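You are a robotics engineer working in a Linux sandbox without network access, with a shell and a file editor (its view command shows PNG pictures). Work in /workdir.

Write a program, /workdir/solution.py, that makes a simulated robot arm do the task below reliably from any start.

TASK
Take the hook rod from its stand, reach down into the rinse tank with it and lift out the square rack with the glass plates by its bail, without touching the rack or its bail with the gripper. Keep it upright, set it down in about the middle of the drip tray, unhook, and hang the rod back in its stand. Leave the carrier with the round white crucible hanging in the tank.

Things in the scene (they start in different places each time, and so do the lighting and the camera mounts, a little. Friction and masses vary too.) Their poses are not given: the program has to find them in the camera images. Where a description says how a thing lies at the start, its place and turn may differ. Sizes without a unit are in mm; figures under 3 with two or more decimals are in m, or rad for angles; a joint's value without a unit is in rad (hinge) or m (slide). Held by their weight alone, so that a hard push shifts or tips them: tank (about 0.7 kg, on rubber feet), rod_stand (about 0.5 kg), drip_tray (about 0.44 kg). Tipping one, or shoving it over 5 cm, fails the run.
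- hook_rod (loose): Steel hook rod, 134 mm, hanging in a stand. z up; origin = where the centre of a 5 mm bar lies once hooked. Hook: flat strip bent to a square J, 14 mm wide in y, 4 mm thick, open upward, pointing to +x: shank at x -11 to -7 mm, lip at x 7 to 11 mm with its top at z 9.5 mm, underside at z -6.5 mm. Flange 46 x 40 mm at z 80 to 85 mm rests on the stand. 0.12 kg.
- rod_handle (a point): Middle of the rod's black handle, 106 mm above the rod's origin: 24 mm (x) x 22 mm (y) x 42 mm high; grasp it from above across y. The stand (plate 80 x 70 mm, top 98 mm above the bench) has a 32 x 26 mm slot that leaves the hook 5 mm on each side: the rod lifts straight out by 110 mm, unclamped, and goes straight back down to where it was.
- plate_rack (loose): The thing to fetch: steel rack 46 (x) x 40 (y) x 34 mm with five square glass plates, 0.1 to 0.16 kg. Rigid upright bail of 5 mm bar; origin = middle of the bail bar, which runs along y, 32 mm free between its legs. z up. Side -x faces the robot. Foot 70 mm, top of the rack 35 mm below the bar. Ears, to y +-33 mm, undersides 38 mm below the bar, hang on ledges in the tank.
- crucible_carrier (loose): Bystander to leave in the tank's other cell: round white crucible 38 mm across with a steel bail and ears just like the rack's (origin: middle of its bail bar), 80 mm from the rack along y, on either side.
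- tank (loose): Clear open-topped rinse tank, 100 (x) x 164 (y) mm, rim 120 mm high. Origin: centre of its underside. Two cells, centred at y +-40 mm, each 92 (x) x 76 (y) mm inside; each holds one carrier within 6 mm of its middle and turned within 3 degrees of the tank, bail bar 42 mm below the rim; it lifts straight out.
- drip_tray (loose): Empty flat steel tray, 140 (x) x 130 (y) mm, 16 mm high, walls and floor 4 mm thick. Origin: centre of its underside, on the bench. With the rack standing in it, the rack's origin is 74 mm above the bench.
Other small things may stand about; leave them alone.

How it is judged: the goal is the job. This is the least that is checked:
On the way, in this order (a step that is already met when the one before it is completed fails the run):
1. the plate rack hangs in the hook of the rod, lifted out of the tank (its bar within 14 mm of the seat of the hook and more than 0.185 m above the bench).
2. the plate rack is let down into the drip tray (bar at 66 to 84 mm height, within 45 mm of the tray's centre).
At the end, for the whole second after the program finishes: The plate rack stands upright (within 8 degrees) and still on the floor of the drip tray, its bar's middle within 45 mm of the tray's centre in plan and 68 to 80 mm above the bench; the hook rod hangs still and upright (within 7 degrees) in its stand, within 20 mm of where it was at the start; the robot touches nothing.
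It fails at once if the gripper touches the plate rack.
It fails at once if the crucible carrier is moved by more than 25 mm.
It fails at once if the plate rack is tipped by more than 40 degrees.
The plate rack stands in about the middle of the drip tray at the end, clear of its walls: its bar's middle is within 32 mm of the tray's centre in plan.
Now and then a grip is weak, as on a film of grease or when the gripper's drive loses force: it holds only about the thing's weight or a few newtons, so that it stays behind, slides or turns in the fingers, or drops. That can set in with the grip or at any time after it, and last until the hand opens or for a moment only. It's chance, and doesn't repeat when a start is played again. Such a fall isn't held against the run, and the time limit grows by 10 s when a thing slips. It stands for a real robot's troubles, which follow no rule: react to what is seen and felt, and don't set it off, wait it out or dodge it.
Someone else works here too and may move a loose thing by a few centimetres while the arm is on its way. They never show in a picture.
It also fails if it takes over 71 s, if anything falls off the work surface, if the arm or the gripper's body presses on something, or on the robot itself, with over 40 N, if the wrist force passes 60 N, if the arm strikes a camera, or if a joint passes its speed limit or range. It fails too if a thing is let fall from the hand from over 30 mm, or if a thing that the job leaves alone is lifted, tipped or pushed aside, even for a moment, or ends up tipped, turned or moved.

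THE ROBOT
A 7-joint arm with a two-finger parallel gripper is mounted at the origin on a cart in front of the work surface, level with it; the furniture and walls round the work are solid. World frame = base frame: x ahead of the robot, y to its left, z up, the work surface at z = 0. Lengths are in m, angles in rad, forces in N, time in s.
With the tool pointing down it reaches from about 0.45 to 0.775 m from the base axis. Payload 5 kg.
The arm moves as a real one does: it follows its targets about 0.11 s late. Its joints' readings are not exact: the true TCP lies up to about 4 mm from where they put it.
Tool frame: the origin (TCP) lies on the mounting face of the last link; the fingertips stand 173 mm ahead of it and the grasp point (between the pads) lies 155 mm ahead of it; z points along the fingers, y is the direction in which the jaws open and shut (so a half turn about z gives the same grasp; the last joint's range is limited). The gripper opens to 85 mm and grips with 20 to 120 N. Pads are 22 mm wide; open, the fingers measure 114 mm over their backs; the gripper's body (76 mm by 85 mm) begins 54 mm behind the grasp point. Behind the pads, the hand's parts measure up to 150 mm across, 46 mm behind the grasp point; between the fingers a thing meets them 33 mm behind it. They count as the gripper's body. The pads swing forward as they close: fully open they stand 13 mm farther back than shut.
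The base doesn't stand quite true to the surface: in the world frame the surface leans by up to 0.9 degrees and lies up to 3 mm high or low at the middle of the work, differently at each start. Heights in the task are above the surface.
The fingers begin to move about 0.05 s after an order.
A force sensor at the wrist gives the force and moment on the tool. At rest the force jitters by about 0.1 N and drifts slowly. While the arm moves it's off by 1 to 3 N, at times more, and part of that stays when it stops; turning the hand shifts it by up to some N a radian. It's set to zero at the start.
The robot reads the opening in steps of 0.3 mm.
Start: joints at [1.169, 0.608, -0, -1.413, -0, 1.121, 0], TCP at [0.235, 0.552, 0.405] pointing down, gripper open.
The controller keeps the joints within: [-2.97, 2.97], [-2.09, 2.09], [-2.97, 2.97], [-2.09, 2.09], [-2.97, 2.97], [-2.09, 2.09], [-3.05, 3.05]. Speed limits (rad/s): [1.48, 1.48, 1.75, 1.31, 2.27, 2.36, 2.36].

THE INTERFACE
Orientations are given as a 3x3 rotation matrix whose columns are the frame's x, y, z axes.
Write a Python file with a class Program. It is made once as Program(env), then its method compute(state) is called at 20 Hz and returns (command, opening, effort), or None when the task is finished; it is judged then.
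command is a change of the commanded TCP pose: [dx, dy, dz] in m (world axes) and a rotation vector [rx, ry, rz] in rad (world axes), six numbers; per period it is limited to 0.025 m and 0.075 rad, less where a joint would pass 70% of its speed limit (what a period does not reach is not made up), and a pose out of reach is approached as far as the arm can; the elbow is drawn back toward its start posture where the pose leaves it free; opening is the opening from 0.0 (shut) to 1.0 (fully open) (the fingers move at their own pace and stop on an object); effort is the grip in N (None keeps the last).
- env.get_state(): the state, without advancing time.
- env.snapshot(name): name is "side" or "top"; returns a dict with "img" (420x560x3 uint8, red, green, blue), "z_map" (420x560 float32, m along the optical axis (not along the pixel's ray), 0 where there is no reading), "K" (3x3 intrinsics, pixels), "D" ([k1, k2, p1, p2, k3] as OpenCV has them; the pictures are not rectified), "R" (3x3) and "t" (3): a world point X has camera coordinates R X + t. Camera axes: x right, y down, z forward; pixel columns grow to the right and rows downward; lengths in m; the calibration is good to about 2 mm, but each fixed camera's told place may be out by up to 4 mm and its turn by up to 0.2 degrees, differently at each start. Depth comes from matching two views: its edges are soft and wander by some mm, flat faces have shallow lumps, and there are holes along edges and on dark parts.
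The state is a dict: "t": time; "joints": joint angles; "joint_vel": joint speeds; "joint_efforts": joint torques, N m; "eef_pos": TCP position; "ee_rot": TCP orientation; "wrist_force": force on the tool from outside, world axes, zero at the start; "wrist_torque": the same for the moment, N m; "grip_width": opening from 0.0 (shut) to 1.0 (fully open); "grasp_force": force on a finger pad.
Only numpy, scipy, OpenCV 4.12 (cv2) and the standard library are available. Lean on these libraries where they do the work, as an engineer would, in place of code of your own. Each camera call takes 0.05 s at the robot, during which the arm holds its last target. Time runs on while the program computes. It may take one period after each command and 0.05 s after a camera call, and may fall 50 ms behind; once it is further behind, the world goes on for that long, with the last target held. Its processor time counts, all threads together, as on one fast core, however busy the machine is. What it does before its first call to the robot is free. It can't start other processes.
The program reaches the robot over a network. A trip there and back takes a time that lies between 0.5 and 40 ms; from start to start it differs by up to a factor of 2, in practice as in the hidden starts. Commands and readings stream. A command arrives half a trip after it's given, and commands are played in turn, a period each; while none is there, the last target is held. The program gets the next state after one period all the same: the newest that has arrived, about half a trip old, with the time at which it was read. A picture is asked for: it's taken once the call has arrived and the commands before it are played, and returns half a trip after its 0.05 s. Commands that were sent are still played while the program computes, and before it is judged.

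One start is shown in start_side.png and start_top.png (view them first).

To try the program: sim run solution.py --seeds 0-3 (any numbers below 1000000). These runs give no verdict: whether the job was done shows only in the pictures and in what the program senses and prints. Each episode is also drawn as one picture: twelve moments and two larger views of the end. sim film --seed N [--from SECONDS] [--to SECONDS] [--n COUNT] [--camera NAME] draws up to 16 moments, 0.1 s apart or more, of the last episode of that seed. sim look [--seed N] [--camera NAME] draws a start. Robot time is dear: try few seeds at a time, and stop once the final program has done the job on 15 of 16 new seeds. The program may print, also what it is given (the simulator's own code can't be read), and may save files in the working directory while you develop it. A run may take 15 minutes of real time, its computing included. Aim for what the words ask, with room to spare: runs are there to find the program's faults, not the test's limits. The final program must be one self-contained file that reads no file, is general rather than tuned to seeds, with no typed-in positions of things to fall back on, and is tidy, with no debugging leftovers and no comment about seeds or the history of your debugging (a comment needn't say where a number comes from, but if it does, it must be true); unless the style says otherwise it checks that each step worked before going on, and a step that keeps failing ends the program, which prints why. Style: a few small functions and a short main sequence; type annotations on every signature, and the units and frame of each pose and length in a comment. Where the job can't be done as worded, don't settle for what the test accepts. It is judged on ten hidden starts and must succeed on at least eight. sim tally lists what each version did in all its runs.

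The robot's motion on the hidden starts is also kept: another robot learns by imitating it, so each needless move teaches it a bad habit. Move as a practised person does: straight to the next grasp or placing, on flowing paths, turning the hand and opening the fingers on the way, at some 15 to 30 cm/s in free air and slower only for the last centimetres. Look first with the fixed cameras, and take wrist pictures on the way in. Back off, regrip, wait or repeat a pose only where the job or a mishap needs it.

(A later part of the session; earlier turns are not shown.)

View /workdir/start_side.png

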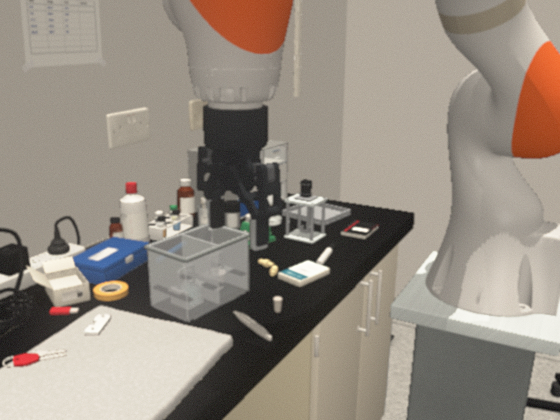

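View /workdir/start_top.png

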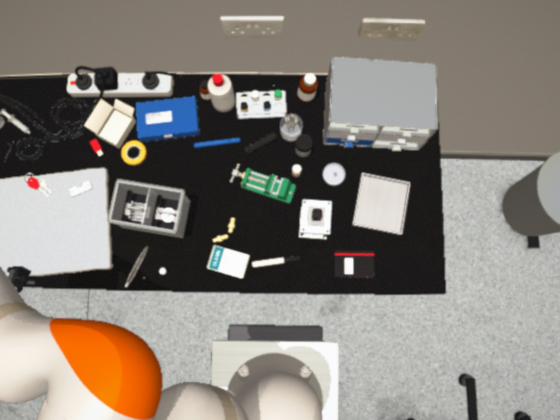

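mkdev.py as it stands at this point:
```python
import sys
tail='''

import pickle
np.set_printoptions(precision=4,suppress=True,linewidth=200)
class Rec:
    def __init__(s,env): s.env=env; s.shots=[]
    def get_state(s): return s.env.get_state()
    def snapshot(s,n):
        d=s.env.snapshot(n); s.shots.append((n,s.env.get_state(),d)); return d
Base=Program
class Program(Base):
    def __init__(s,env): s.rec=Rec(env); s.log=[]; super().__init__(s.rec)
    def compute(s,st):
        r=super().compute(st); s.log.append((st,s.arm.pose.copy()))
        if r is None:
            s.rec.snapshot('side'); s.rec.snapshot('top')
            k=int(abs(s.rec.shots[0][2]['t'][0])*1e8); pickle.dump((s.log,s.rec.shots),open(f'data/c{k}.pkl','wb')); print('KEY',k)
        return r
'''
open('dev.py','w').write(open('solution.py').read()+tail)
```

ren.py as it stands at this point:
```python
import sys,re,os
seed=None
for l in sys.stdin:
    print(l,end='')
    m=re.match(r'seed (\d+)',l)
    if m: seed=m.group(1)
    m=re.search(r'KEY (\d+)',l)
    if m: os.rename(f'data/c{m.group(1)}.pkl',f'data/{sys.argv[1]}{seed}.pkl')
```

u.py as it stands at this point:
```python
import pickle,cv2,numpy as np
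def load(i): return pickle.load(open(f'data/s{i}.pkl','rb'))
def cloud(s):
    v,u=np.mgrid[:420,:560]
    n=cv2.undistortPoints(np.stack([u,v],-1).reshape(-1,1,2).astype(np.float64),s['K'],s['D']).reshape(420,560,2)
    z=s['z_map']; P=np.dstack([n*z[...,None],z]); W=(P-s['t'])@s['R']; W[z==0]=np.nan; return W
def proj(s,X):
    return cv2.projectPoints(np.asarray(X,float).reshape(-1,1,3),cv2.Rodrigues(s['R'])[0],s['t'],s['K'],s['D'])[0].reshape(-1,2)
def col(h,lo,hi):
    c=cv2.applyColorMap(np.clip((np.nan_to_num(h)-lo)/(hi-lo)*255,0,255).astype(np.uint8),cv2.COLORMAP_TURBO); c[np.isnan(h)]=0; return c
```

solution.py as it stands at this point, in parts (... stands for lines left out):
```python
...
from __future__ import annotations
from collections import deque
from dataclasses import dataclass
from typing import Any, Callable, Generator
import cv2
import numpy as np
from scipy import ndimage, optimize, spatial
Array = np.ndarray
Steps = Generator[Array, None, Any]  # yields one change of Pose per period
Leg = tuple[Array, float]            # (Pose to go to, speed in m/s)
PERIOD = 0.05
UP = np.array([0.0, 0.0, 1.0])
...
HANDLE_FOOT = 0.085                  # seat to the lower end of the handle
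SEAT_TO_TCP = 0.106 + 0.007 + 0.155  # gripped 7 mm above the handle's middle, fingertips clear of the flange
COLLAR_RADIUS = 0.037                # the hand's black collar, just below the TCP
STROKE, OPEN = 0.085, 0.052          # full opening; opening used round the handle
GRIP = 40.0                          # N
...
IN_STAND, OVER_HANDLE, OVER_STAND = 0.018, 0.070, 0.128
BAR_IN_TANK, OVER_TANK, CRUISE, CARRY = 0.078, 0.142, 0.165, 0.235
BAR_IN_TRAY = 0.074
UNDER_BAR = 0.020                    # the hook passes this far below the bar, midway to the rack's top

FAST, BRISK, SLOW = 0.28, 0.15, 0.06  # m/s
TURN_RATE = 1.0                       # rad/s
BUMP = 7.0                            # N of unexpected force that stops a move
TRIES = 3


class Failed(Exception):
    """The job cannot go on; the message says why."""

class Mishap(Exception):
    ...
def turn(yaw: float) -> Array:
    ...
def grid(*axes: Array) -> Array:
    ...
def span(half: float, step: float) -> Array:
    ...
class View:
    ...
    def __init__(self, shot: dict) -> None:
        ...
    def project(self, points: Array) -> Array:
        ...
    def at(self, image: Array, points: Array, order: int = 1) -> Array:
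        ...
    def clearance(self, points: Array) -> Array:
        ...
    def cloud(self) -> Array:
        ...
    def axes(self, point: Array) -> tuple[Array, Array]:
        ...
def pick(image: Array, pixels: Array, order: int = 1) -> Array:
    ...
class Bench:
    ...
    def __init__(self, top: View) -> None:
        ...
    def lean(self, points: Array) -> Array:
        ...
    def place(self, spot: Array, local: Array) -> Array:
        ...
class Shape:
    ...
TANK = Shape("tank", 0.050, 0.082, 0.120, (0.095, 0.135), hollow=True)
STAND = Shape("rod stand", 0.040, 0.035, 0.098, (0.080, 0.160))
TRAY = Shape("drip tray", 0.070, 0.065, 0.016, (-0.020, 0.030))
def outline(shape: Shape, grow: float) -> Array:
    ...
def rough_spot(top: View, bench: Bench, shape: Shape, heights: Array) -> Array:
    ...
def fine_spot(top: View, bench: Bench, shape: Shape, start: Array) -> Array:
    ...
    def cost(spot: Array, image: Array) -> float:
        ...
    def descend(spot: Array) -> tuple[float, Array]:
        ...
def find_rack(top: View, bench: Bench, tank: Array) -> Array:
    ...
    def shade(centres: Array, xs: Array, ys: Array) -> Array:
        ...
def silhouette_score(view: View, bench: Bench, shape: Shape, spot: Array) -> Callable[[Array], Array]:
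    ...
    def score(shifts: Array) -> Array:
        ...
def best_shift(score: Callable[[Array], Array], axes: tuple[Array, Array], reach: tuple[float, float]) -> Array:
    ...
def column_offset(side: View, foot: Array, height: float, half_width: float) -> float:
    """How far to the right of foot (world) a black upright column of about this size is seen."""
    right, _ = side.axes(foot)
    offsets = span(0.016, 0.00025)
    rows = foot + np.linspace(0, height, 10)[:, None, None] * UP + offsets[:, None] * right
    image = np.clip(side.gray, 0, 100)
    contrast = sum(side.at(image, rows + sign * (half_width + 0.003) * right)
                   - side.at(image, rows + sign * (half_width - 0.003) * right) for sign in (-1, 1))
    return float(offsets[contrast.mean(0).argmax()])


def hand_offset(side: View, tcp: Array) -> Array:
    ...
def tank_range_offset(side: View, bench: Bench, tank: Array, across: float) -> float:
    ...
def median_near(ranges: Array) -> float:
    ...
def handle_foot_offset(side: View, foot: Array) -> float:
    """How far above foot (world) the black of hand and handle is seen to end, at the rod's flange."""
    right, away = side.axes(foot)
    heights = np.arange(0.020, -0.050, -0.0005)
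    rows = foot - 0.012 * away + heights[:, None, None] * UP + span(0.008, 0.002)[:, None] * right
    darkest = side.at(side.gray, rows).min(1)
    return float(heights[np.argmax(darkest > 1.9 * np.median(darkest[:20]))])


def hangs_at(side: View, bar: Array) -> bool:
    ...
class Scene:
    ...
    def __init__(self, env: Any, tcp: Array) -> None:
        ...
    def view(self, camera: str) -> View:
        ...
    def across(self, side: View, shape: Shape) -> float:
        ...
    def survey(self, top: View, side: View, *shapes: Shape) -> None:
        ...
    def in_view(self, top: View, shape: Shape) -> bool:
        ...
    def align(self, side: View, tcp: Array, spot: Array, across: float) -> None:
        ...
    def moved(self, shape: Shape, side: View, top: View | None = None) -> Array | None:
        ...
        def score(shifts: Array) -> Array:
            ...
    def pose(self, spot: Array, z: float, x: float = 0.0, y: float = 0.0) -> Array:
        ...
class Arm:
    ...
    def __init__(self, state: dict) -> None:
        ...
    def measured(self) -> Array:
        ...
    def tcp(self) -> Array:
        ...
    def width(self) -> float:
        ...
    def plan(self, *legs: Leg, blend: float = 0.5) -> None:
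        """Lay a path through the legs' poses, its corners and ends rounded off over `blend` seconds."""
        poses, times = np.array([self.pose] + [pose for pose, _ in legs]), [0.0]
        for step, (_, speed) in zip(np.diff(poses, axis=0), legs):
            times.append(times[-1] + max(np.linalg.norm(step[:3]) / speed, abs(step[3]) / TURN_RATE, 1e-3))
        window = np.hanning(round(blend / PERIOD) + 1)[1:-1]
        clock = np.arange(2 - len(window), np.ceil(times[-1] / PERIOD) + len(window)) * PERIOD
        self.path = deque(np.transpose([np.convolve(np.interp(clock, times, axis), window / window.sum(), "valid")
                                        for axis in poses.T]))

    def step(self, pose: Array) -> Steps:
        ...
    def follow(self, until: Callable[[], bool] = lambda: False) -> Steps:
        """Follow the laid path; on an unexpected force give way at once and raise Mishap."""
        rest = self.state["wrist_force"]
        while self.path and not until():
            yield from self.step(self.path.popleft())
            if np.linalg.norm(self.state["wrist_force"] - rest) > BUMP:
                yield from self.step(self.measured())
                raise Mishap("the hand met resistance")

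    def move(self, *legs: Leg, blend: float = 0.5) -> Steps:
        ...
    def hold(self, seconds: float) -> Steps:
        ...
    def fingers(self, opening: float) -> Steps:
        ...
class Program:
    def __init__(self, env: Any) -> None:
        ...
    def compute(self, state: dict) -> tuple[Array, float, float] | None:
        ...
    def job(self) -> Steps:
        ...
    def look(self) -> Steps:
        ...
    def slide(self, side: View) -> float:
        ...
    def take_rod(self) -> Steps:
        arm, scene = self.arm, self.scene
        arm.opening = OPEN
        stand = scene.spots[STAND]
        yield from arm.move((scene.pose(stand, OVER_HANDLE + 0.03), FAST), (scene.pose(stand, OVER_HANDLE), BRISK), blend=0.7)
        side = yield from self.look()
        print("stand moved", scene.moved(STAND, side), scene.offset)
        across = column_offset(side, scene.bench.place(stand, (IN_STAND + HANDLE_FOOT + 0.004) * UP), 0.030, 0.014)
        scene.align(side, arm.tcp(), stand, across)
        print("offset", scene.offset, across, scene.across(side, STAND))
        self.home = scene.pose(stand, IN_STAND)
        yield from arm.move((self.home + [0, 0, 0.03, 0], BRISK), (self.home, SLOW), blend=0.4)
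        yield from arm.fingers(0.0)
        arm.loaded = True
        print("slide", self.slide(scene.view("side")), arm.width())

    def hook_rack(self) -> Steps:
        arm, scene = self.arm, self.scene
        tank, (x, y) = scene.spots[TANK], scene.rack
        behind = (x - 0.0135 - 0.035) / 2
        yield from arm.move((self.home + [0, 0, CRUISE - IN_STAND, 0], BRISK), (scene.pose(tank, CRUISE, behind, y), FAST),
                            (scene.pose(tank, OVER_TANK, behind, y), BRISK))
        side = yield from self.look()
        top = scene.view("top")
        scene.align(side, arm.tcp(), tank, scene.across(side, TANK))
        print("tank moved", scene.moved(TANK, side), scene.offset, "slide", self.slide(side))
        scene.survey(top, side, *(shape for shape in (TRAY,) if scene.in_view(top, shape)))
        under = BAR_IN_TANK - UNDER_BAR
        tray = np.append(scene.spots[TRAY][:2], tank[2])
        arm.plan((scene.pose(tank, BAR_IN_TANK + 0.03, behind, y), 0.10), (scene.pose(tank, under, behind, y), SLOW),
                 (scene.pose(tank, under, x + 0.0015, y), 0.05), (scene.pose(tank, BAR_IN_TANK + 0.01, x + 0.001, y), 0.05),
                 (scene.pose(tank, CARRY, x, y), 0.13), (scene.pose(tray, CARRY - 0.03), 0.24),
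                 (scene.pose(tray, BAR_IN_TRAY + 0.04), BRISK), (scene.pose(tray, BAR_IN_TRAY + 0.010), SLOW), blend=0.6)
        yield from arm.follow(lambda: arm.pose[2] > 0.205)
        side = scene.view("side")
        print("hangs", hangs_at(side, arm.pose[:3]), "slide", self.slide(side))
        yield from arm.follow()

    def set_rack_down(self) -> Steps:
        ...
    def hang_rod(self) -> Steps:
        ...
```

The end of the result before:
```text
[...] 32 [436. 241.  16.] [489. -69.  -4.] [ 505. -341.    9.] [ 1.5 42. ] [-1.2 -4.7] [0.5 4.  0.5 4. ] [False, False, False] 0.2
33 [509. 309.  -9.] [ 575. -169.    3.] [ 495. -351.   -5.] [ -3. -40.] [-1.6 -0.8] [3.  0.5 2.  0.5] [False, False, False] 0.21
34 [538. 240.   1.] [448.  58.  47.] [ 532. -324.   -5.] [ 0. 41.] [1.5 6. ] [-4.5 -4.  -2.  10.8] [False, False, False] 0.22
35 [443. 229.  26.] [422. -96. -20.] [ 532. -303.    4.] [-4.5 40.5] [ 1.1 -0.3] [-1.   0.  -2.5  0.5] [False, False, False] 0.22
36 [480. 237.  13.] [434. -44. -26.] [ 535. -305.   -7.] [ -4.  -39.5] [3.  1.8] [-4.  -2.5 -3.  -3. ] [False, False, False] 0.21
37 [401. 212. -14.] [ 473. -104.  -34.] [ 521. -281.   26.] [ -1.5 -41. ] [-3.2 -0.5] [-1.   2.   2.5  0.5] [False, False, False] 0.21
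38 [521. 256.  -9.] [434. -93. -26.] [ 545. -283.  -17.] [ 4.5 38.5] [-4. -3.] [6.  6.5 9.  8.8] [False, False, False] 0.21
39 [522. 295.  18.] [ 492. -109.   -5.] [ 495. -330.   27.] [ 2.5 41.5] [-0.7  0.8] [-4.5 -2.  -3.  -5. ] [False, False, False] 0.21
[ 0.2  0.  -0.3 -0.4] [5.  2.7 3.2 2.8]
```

```bash
cd /workdir; python3 mkdev.py; sim run dev.py --seeds 4-15 | python3 ren.py d | grep -v -e KEY -e drawn -e printed
```

```text
seed 4: ran (6.62 s, 0.23 s of it while the program computed)
  peaks (forces smoothed over 0.04 s; joint_speed as a share of its limit): {'wrist_N': 4.77, 'joint_speed': 0.49}
    stand moved None [ 0.0004  0.0019 -0.    ]
    offset [-0.0006 -0.001   0.    ] -0.0049999999999999906 -0.006
    slide 0.0004999999999999831 0.021387353629976583
    Stopped: the hand met resistance
seed 5: ran (6.67 s, 0.23 s of it while the program computed)
  peaks (forces smoothed over 0.04 s; joint_speed as a share of its limit): {'wrist_N': 5.47, 'joint_speed': 0.48}
    stand moved None [-0.0014  0.0027 -0.    ]
    offset [ 0.0012  0.0045 -0.    ] -0.0024999999999999883 7.535512497443111e-20
    slide 0.010999999999999992 0.021387353629976583
    Stopped: the hand met resistance
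seed 6: ran (6.74 s, 0.2 s of it while the program computed)
  peaks (forces smoothed over 0.04 s; joint_speed as a share of its limit): {'wrist_N': 5.18, 'joint_speed': 0.46}
    stand moved None [-0.0033  0.0024  0.    ]
    offset [-0.0041  0.0009  0.    ] 0.003750000000000017 0.0030000000000000005
    slide 0.005999999999999988 0.021387353629976583
    Stopped: the hand met resistance
seed 7: ran (6.4 s, 0.22 s of it while the program computed)
  peaks (forces smoothed over 0.04 s; joint_speed as a share of its limit): {'wrist_N': 6.17, 'joint_speed': 0.46}
    stand moved None [-0.0016  0.0005  0.    ]
    offset [-0.0045 -0.0021  0.    ] 0.003500000000000017 0.0005000000000000007
    slide -0.0005000000000000178 0.021387353629976583
    Stopped: the hand met resistance
seed 8: ran (6.52 s, 0.23 s of it while the program computed)
  peaks (forces smoothed over 0.04 s; joint_speed as a share of its limit): {'wrist_N': 5.25, 'joint_speed': 0.46}
    stand moved None [ 0.    -0.001  0.   ]
    offset [ 0.0003  0.001  -0.    ] 0.0007500000000000145 0.003000000000000001
    slide 0.0004999999999999831 0.021387353629976583
    Stopped: the hand met resistance
seed 9: ran (6.81 s, 0.23 s of it while the program computed)
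  peaks (forces smoothed over 0.04 s; joint_speed as a share of its limit): {'wrist_N': 5.68, 'joint_speed': 0.47}
    stand moved None [-0.0064 -0.0011  0.    ]
    offset [-0.0063  0.001   0.    ] 0.0002500000000000141 0.0034999999999999988
    slide -0.008000000000000024 0.021387353629976583
    Stopped: the hand met resistance
seed 10: ran (6.73 s, 0.23 s of it while the program computed)
  peaks (forces smoothed over 0.04 s; joint_speed as a share of its limit): {'wrist_N': 4.59, 'joint_speed': 0.48}
    stand moved None [-0.0038  0.0015  0.    ]
    offset [ 0.0007  0.0028 -0.    ] -0.00474999999999999 -0.0005000000000000004
    slide -0.007500000000000024 0.021387353629976583
    Stopped: the hand met resistance
seed 11: ran (7.15 s, 0.23 s of it while the program computed)
  peaks (forces smoothed over 0.04 s; joint_speed as a share of its limit): {'wrist_N': 5.34, 'joint_speed': 0.48}
    stand moved None [ 0.0078 -0.0001  0.    ]
    offset [ 0.0063 -0.0017  0.    ] -0.012999999999999998 -0.012499999999999995
    slide -0.0005000000000000178 0.021387353629976583
    Stopped: the hand met resistance
seed 12: ran (6.85 s, 0.22 s of it while the program computed)
  peaks (forces smoothed over 0.04 s; joint_speed as a share of its limit): {'wrist_N': 5.75, 'joint_speed': 0.45}
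    stand moved None [-0.0001  0.0002 -0.    ]
    offset [ 0.0002 -0.0009  0.    ] -0.0027499999999999886 -0.0025000000000000005
    slide 0.006499999999999988 0.021387353629976583
    Stopped: the hand met resistance
seed 13: ran (6.57 s, 0.24 s of it while the program computed)
  peaks (forces smoothed over 0.04 s; joint_speed as a share of its limit): {'wrist_N': 4.65, 'joint_speed': 0.46}; upsets: ['drip_tray was moved 32 mm at 4.1 s']
    stand moved None [-0.0051  0.0027  0.    ]
    offset [-0.0044  0.002   0.    ] 0.0032500000000000168 0.006
    slide 0.002499999999999985 0.021387353629976583
    Stopped: the hand met resistance
seed 14: ran (6.43 s, 0.21 s of it while the program computed)
  peaks (forces smoothed over 0.04 s; joint_speed as a share of its limit): {'wrist_N': 5.42, 'joint_speed': 0.45}
    stand moved None [ 0.0009 -0.0032  0.    ]
    offset [ 0.0026 -0.0041  0.    ] -0.00399999999999999 -0.0034999999999999996
    slide 0.0019999999999999844 0.021387353629976583
    Stopped: the hand met resistance
seed 15: ran (6.67 s, 0.24 s of it while the program computed)
  peaks (forces smoothed over 0.04 s; joint_speed as a share of its limit): {'wrist_N': 7.7, 'joint_speed': 0.48}
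    stand moved None [ 0.0002 -0.0023  0.    ]
    offset [-0.0007 -0.0032  0.    ] 0.003750000000000017 0.0030000000000000005
    slide -0.0010000000000000182 0.021387353629976583
    Stopped: the hand met resistance
12 run
```

```bash
cd /workdir; cat > a3.py <<'E'
from u import *
import solution as S
np.set_printoptions(precision=1,suppress=True,linewidth=220)
ims=[]
for i in range(4,16):
    log,sh=pickle.load(open(f'data/d{i}.pkl','rb'))
    F=np.array([s['wrist_force'] for s,c in log]); t=np.array([s['t'] for s,c in log])
    print(i,'maxF moving',abs(F[t<4.5]).max(0), 'lag at look',[(round(st['t'],2),(st['eef_pos']-[c for s,c in log if s['t']<=st['t']][-1][:3]-[0,0,.268])*1e3) for n,st,d in sh[2:4]])
    if i==15: print(np.c_[t,F,[s['grasp_force'] for s,c in log],[s['grip_width']*85 for s,c in log]][-40:])
    if i==13: print('trig',log[np.argmin(abs(t-4.1))][0]['eef_pos']*1e3-[514,-275,155])
    r=[]
    for n,st,d in sh[2:4]:
        u,v=proj(d,[*st['eef_pos'][:2],.125])[0].astype(int); r.append(cv2.resize(d['img'][v-25:v+25,u-22:u+22],None,fx=6,fy=6,interpolation=cv2.INTER_CUBIC))
    ims.append(np.hstack(r))
cv2.imwrite('pics/z.png',np.vstack([np.hstack(ims[i*3:i*3+3]) for i in range(4)])[:,:,::-1])
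for i in range(4):
    log,sn,o=pickle.load(open(f'data/r{i}.pkl','rb')); F=np.array([s['wrist_force'] for s,c in log]); t=np.array([s['t'] for s,c in log]); m=t>7.5
    print(F[m].min(0),F[m].max(0))
E
python3 a3.py
```

View /workdir/pics/z.png

```text
4 maxF moving [1.8 2.5 1.8] lag at look [(3.67, array([4.6, 1.8, 2. ])), (4.98, array([4.6, 1.7, 1.6]))]
5 maxF moving [1.9 2.6 1.9] lag at look [(3.72, array([-0. , -0. ,  0.3])), (5.03, array([ 0.1, -0. , -0. ]))]
6 maxF moving [2.3 3.1 1.9] lag at look [(3.79, array([0. , 0. , 0.3])), (5.11, array([ 0. , -0. , -0.1]))]
7 maxF moving [2.2 2.7 1.8] lag at look [(3.45, array([0. , 0. , 0.3])), (4.77, array([ 0., -0., -0.]))]
8 maxF moving [1.8 2.6 1.6] lag at look [(3.58, array([-0. , -0. ,  0.3])), (4.89, array([ 0. , -0.1, -0.1]))]
9 maxF moving [1.8 2.4 1.5] lag at look [(3.86, array([ 0. , -0. ,  0.3])), (5.17, array([ 0.1, -0.1, -0.1]))]
10 maxF moving [1.3 1.9 1.8] lag at look [(3.81, array([-0.1, -0. ,  0.3])), (5.12, array([ 0., -0., -0.]))]
11 maxF moving [1.8 1.9 2.1] lag at look [(4.21, array([0. , 0.1, 0.3])), (5.53, array([ 0.1, -0. , -0. ]))]
12 maxF moving [1.9 2.2 1.9] lag at look [(3.9, array([ 0. , -0. ,  0.3])), (5.22, array([ 0.1, -0. , -0. ]))]
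13 maxF moving [2.3 2.2 1.6] lag at look [(3.62, array([-0. ,  0. ,  0.3])), (4.94, array([ 0. , -0. , -0.1]))]
trig [-54.4 229.3 160.6]
14 maxF moving [2.2 2.6 1.9] lag at look [(3.5, array([-0.1,  0. ,  0.3])), (4.81, array([ 0. , -0. , -0.1]))]
15 maxF moving [1.8 2.9 1.8] lag at look [(3.73, array([-0. ,  0. ,  0.3])), (5.04, array([ 0., -0., -0.]))]
[[ 3.2  0.9 -2.9  0.3  0.  51.9]
 [ 3.2  0.4 -1.2  0.   0.  51.9]
 [ 3.3  0.2 -1.5  0.1  0.  51.9]
 [ 3.3  0.4 -1.7  0.2  0.  51.9]
 [ 3.4  0.4 -1.  -0.1  0.  51.9]
 [ 3.4  0.4 -0.6 -0.6  0.  51.9]
 [ 3.5  0.1 -0.5 -0.1  0.  51.9]
 [ 3.5  0.1 -0.7 -0.   0.  51.9]
 [ 3.6 -0.3 -0.4 -0.   0.  51.9]
 [ 3.6 -0.1 -0.2  0.1  0.  51.9]
 [ 3.7 -0.1 -0.4  0.2  0.  51.9]
 [ 3.8 -0.2 -0.4  0.3  0.  51.9]
 [ 3.8 -0.2 -0.4  0.9  0.  51.9]
 [ 3.9  0.2 -0.4  0.9  0.  51.9]
 [ 3.9  0.3 -0.5  1.7  0.  51.9]
 [ 4.   0.4 -0.4  1.8  0.  51.9]
 [ 4.   0.2 -0.1  1.   0.  51.9]
 [ 4.1  0.1 -0.1  0.1  0.  51.9]
 [ 4.1  0.1 -0.9  0.3  0.  51.9]
 [ 4.2  0.  -0.6 -0.4  0.  51.9]
 [ 4.2  0.1 -0.1 -0.8  0.  51.9]
 [ 4.3  0.1 -0.7  0.2  0.  51.9]
 [ 4.3  0.4 -1.3  0.1  0.  51.9]
 [ 4.4  0.5 -0.5  0.3  0.  51.9]
 [ 4.4  0.4 -1.2  0.4  0.  51.9]
 [ 4.5  0.3 -0.6  0.2  0.  51.9]
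 [ 4.5  0.2 -1.  -0.2  0.  51.9]
 [ 4.6  0.  -0.8 -0.8  0.  51.9]
 [ 4.6  0.5 -0.6  0.   0.  51.9]
 [ 4.7  0.1 -0.8 -0.1  0.  51.9]
 [ 4.7  0.4 -0.6 -0.   0.  51.9]
 [ 4.8  0.4 -0.5 -0.2  0.  47.2]
 [ 4.8  0.3 -0.3 -0.   0.  39.9]
 [ 4.9  0.6 -0.3 -0.   0.  32.7]
 [ 4.9  0.3 -0.4 -0.1  0.  25.2]
 [ 5.  -0.7 -0.6  8.7 39.1 21.4]
 [ 5.1 -0.4 -0.6  7.  38.9 21.4]
 [ 5.1  0.  -0.6  2.9 38.9 21.4]
 [ 5.2  0.5 -0.5 -1.3 39.1 21.4]
 [ 5.2  0.4 -0.5 -0.3 39.1 21.4]]
[-0.4 -4.4 -4.3] [3.3 1.7 2. ]
[-3.4 -3.2 -4. ] [0.3 3.  1.5]
[-1.7 -4.7 -3.5] [1.1 2.  1.5]
[-1.4 -3.2 -4.5] [1.9 2.8 1.3]
```

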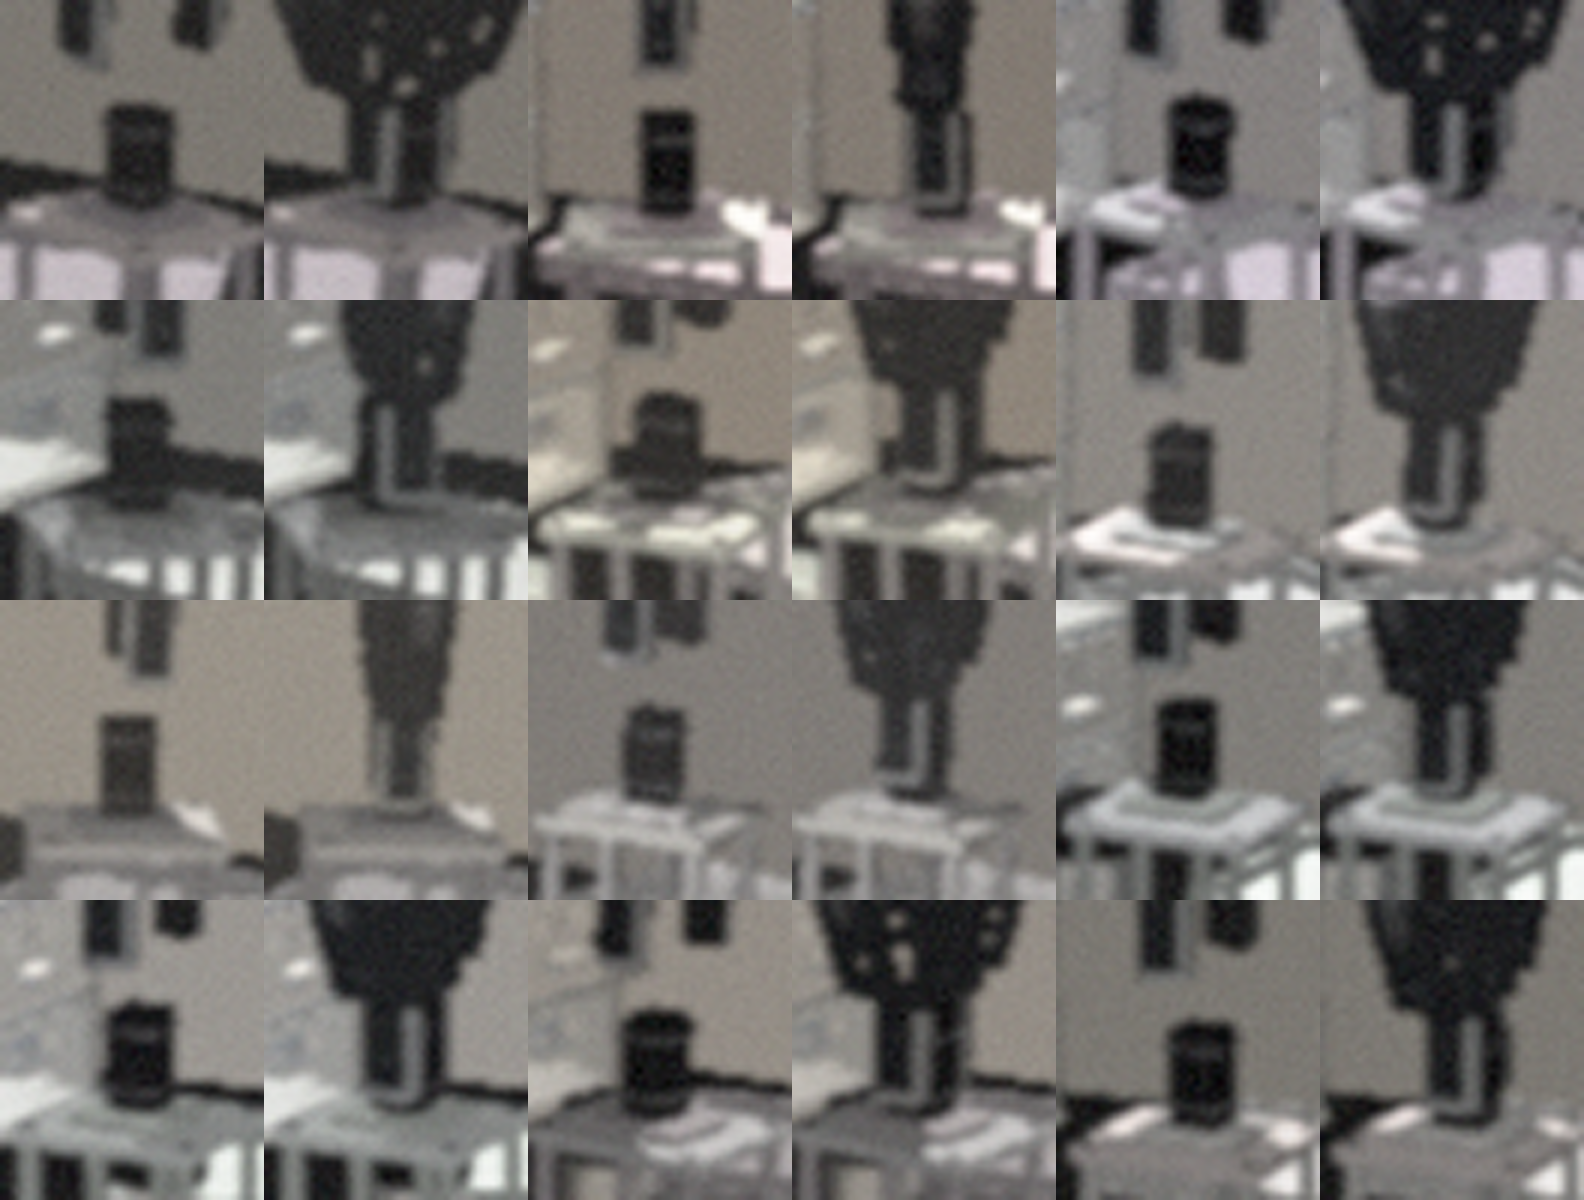

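```bash
cd /workdir; python3 - <<'E'
s=open('solution.py').read()
def rep(a,b):
    global s
    assert s.count(a)==1,a
    s=s.replace(a,b)
rep('''    contrast = sum(side.at(image, rows + sign * (half_width + 0.003) * right)
                   - side.at(image, rows + sign * (half_width - 0.003) * right) for sign in (-1, 1))
    return float(offsets[contrast.mean(0).argmax()])''','''    edges = (side.at(image, rows + sign * (half_width + 0.002) * right)
             - side.at(image, rows + sign * (half_width - 0.002) * right) for sign in (-1, 1))
    return float(np.mean([offsets[edge.mean(0).argmax()] for edge in edges]))''')
rep("offsets = span(0.016, 0.00025)","offsets = span(0.020, 0.00025)")
rep('''    darkest = side.at(side.gray, rows).min(1)
    return float(heights[np.argmax(darkest > 1.9 * np.median(darkest[:20]))])''','''    darkest = ndimage.grey_opening(side.at(side.gray, rows).min(1), 7)  # drops the pads' thin light edges
    return float(heights[np.argmax(darkest > np.median(darkest[:20]) + 30)])''')
rep('''        self.path = deque(np.transpose([np.convolve(np.interp(clock, times, axis), window / window.sum(), "valid")
                                        for axis in poses.T]))''','''        line = np.array([np.interp(clock, times, axis) for axis in poses.T])
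        inner = min(INNER_REACH, np.hypot(poses[:, 0], poses[:, 1]).min())
        line[:2] *= np.maximum(inner / np.hypot(line[0], line[1]), 1.0)  # bend round the base
        self.path = deque(np.transpose([np.convolve(axis, window / window.sum(), "valid") for axis in line]))''')
rep('''        rest = self.state["wrist_force"]
''','''        preload = np.linalg.norm(self.state["wrist_force"])
''')
rep('''if np.linalg.norm(self.state["wrist_force"] - rest) > BUMP:''','''if np.linalg.norm(self.state["wrist_force"]) > max(BUMP, preload + BUMP / 2):''')
rep("BUMP = 7.0                            # N of unexpected force that stops a move","BUMP = 10.0                           # N at the wrist that stops a move\nINNER_REACH = 0.43                    # m from the base axis that paths keep to")
rep('''        print("offset", scene.offset, across, scene.across(side, STAND))''','''        print("offset", scene.offset, across, scene.across(side, STAND), "ref", handle_foot_offset(side, scene.pose(stand, IN_STAND + HANDLE_FOOT)[:3] + hand_offset(side, arm.tcp())[0] * side.axes(stand)[0]))''')
open('solution.py','w').write(s)
E
python3 mkdev.py; sim run dev.py --seeds 4-5 | python3 ren.py d | grep -v -e KEY -e drawn -e printed
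```

```text
seed 4: ran (22.79 s, 0.38 s of it while the program computed)
  peaks (forces smoothed over 0.04 s; joint_speed as a share of its limit): {'wrist_N': 4.75, 'joint_speed': 0.52}
    stand moved None [ 0.0006  0.002  -0.    ]
    offset [0.0037 0.0008 0.    ] -0.004874999999999987 -0.006 ref -1.734723475976807e-17
    slide 0.0009999999999999835 0.021387353629976583
    tank moved None [0.0011 0.0005 0.    ] slide -1.734723475976807e-17
    hangs True slide -0.01350000000000003
    tray moved None slide -0.0005000000000000178
    stand moved None slide -0.0005000000000000178
seed 5: ran (24.0 s, 0.38 s of it while the program computed)
  peaks (forces smoothed over 0.04 s; joint_speed as a share of its limit): {'wrist_N': 5.52, 'joint_speed': 0.48}
    stand moved None [-0.0013  0.0028 -0.    ]
    offset [-0.0027  0.0026  0.    ] 0.0022500000000000193 7.535512497443111e-20 ref 0.0029999999999999853
    slide 0.011499999999999993 0.021387353629976583
    tank moved None [-0.0014  0.0027 -0.    ] slide 0.0019999999999999844
    hangs True slide -0.011500000000000028
    tray moved None slide 0.011499999999999993
    stand moved None slide 0.012499999999999994
2 run
```

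```bash
cd /workdir; sed -i 's/print("hangs", hangs_at(side, arm.pose\[:3\]), "slide", self.slide(side))/print("hangs", hangs_at(side, self.env.get_state()["eef_pos"] - arm.length * UP))/' solution.py; python3 mkdev.py; sim run dev.py --seeds 6-21 | python3 ren.py d | grep -v -e KEY -e drawn -e printed | sed -E 's/([0-9]\.[0-9]{4})[0-9]+/\1/g'
```

```text
seed 6: ran (23.91 s, 0.32 s of it while the program computed)
  peaks (forces smoothed over 0.04 s; joint_speed as a share of its limit): {'wrist_N': 3.38, 'joint_speed': 0.46}
    stand moved None [-0.0034  0.0024  0.    ]
    offset [-0.0042  0.0019  0.    ] 0.0038 0.0030 ref 0.0064
    slide 0.0069 0.0213
    tank moved None [-0.002   0.0025 -0.    ] slide 0.0054
    hangs True
    tray moved None slide 0.0054
    stand moved None slide 0.0064
seed 7: ran (23.42 s, 0.41 s of it while the program computed)
  peaks (forces smoothed over 0.04 s; joint_speed as a share of its limit): {'wrist_N': 3.51, 'joint_speed': 0.61}
    stand moved None [-0.0013  0.0009  0.    ]
    offset [-0.0023 -0.0007  0.    ] 0.0012 0.0005 ref 0.0034
    slide 0.0024 0.0213
    tank moved None [-0.0014  0.0004  0.    ] slide 0.0034
    hangs True
    tray moved None slide 0.0024
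    stand moved None slide 0.0004
seed 8: ran (25.05 s, 0.33 s of it while the program computed)
  peaks (forces smoothed over 0.04 s; joint_speed as a share of its limit): {'wrist_N': 3.39, 'joint_speed': 0.46}; upsets: ['drip_tray was moved 16 mm at 15.2 s']
    stand moved None [-0.0001 -0.001   0.    ]
    offset [-0.0002  0.0006 -0.    ] 0.0021 0.0030 ref 0.0054
    slide 0.0044 0.0213
    tank moved None [ 0.0002  0.0006 -0.    ] slide 0.0044
    hangs True
    tray moved [0.0104 0.0149 0.    ] slide 0.0039
    stand moved None slide 0.0039
seed 9: ran (25.22 s, 0.31 s of it while the program computed)
  peaks (forces smoothed over 0.04 s; joint_speed as a share of its limit): {'wrist_N': 5.52, 'joint_speed': 0.47}; upsets: ['drip_tray was moved 22 mm at 15.7 s']
    stand moved None [-0.0063 -0.001   0.    ]
    offset [-0.0061  0.0013  0.    ] 0.0003 0.0034 ref -0.0050
    slide -0.0070 0.0213
    tank moved None [-0.0076 -0.0005  0.    ] slide -0.0060
    hangs True
    tray moved [-0.0186 -0.0086  0.    ] slide -0.0085
    stand moved None slide -0.0075
seed 10: ran (23.95 s, 0.33 s of it while the program computed)
  peaks (forces smoothed over 0.04 s; joint_speed as a share of its limit): {'wrist_N': 4.24, 'joint_speed': 0.53}
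    stand moved None [-0.0037  0.0016  0.    ]
    offset [-0.0021  0.0013  0.    ] -0.0009 -0.0005 ref -1.7347e-17
    slide 0.0079 0.0213
    tank moved None [-0.0039  0.0004  0.    ] slide -0.0005
    hangs True
    tray moved None slide -0.0025
    stand moved None slide -0.0030
seed 11: ran (24.51 s, 0.31 s of it while the program computed)
  peaks (forces smoothed over 0.04 s; joint_speed as a share of its limit): {'wrist_N': 5.1, 'joint_speed': 0.48}
    stand moved None [ 0.0076 -0.0002  0.    ]
    offset [ 0.0073 -0.0016  0.    ] -0.0128 -0.0124 ref 0.0014
    slide 0.0014 0.0213
    tank moved None [ 0.0068 -0.0006  0.    ] slide 0.0019
    hangs True
    tray moved None slide -0.0005
    stand moved None slide 0.0019
seed 12: ran (23.82 s, 0.33 s of it while the program computed)
  peaks (forces smoothed over 0.04 s; joint_speed as a share of its limit): {'wrist_N': 5.6, 'joint_speed': 0.45}
    stand moved None [-0.0004 -0.0001  0.    ]
    offset [ 0.0006 -0.0008  0.    ] -0.0026 -0.0025 ref 0.0059
    slide 0.0079 0.0213
    tank moved None [-0.0008 -0.0008  0.    ] slide 0.0054
    hangs True
    tray moved None slide 0.0064
    stand moved None slide 0.0069
seed 13: ran (23.32 s, 0.36 s of it while the program computed)
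  peaks (forces smoothed over 0.04 s; joint_speed as a share of its limit): {'wrist_N': 3.69, 'joint_speed': 0.46}; upsets: ['drip_tray was moved 32 mm at 4.1 s']
    stand moved None [-0.0051  0.0027  0.    ]
    offset [-0.0039  0.0024  0.    ] 0.0036 0.006 ref 0.0044
    slide 0.0029 0.0213
    tank moved None [-0.0042  0.002   0.    ] slide 0.0029
    hangs True
    tray moved None slide 0.0029
    stand moved None slide 0.0024
seed 14: ran (23.79 s, 0.33 s of it while the program computed)
  peaks (forces smoothed over 0.04 s; joint_speed as a share of its limit): {'wrist_N': 3.85, 'joint_speed': 0.46}
    stand moved None [ 0.0008 -0.0033  0.    ]
    offset [ 0.0037 -0.0036  0.    ] -0.0046 -0.0034 ref 0.0014
    slide 0.0014 0.0213
    tank moved None [ 0.0012 -0.0045  0.    ] slide -0.0005
    hangs True
    tray moved None slide -0.0010
    stand moved None slide -1.7347e-17
seed 15: ran (24.28 s, 0.33 s of it while the program computed)
  peaks (forces smoothed over 0.04 s; joint_speed as a share of its limit): {'wrist_N': 9.34, 'joint_speed': 0.48}
    stand moved None [ 0.0002 -0.0023  0.    ]
    offset [-0.0008 -0.0024  0.    ] 0.0042 0.0030 ref -0.0005
    slide -0.0020 0.0213
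    tank moved None [ 0.0005 -0.0015  0.    ] slide -0.0030
    hangs True
    tray moved None slide -0.0030
    stand moved None slide -0.0015
seed 16: ran (22.07 s, 0.33 s of it while the program computed)
  peaks (forces smoothed over 0.04 s; joint_speed as a share of its limit): {'wrist_N': 4.46, 'joint_speed': 0.48}; upsets: ['drip_tray was moved 20 mm at 2.9 s']
    stand moved None [ 0.0017  0.0027 -0.    ]
    offset [ 0.0036  0.0034 -0.    ] -0.0039 0.001 ref 0.0054
    slide 0.0059 0.0213
    tank moved None [ 0.0027  0.0026 -0.    ] slide 0.0049
    hangs True
    tray moved None slide 0.0049
    stand moved None slide 0.0049
seed 17: ran (24.28 s, 0.33 s of it while the program computed)
  peaks (forces smoothed over 0.04 s; joint_speed as a share of its limit): {'wrist_N': 9.74, 'joint_speed': 0.45}
    stand moved None [ 0.0042 -0.0014  0.    ]
    offset [ 0.004  -0.0018  0.    ] 0.0005 0.0010 ref 0.0059
    slide 0.0049 0.0213
    tank moved None [ 0.0043 -0.0011  0.    ] slide 0.0049
    hangs True
    tray moved None slide 0.0034
    stand moved None slide 0.0049
seed 18: ran (25.07 s, 0.38 s of it while the program computed)
  peaks (forces smoothed over 0.04 s; joint_speed as a share of its limit): {'wrist_N': 5.28, 'joint_speed': 0.46}; upsets: ['drip_tray was moved 35 mm at 14.8 s']
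    stand moved None [-0.0017 -0.0004  0.    ]
    offset [-0.0034 -0.0008  0.    ] 0.0026 -0.0015 ref 0.0039
    slide 0.0039 0.0213
    tank moved None [-0.0019  0.0002  0.    ] slide 0.0039
    hangs True
    tray moved [0.0332 0.0175 0.    ] slide 0.0024
    stand moved None slide 0.0044
seed 19: ran (23.91 s, 0.33 s of it while the program computed)
  peaks (forces smoothed over 0.04 s; joint_speed as a share of its limit): {'wrist_N': 7.15, 'joint_speed': 0.47}
    stand moved None [ 0.0018 -0.0038  0.    ]
    offset [-0.0006 -0.003   0.    ] -0.0017 2.4042e-19 ref 0.0029
    slide 0.0024 0.0213
    tank moved None [ 0.0006 -0.0027  0.    ] slide 0.0019
    hangs True
    tray moved None slide 0.0004
    stand moved None slide 0.0019
seed 20: ran (23.61 s, 0.37 s of it while the program computed)
  peaks (forces smoothed over 0.04 s; joint_speed as a share of its limit): {'wrist_N': 6.1, 'joint_speed': 0.48}; upsets: ['drip_tray was moved 26 mm at 3.9 s']
    stand moved None [ 0.0022  0.0016 -0.    ]
    offset [-0.0003 -0.0006  0.    ] -0.0036 -0.005 ref 0.0064
    slide 0.0074 0.0213
    tank moved None [ 0.0017  0.0019 -0.    ] slide 0.0044
    hangs True
    tray moved None slide 0.0024
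    stand moved None slide 0.0054
seed 21: ran (23.55 s, 0.31 s of it while the program computed)
  peaks (forces smoothed over 0.04 s; joint_speed as a share of its limit): {'wrist_N': 6.23, 'joint_speed': 0.47}
    stand moved None [-0.0036 -0.0039  0.    ]
    offset [-0.0017 -0.0017  0.    ] 0.0066 0.0085 ref 0.0014
    slide 0.0014 0.0213
    tank moved None [-0.0041 -0.0036  0.    ] slide -1.7347e-17
    hangs True
    tray moved None slide 0.0009
    stand moved None slide 0.0004
16 run
```

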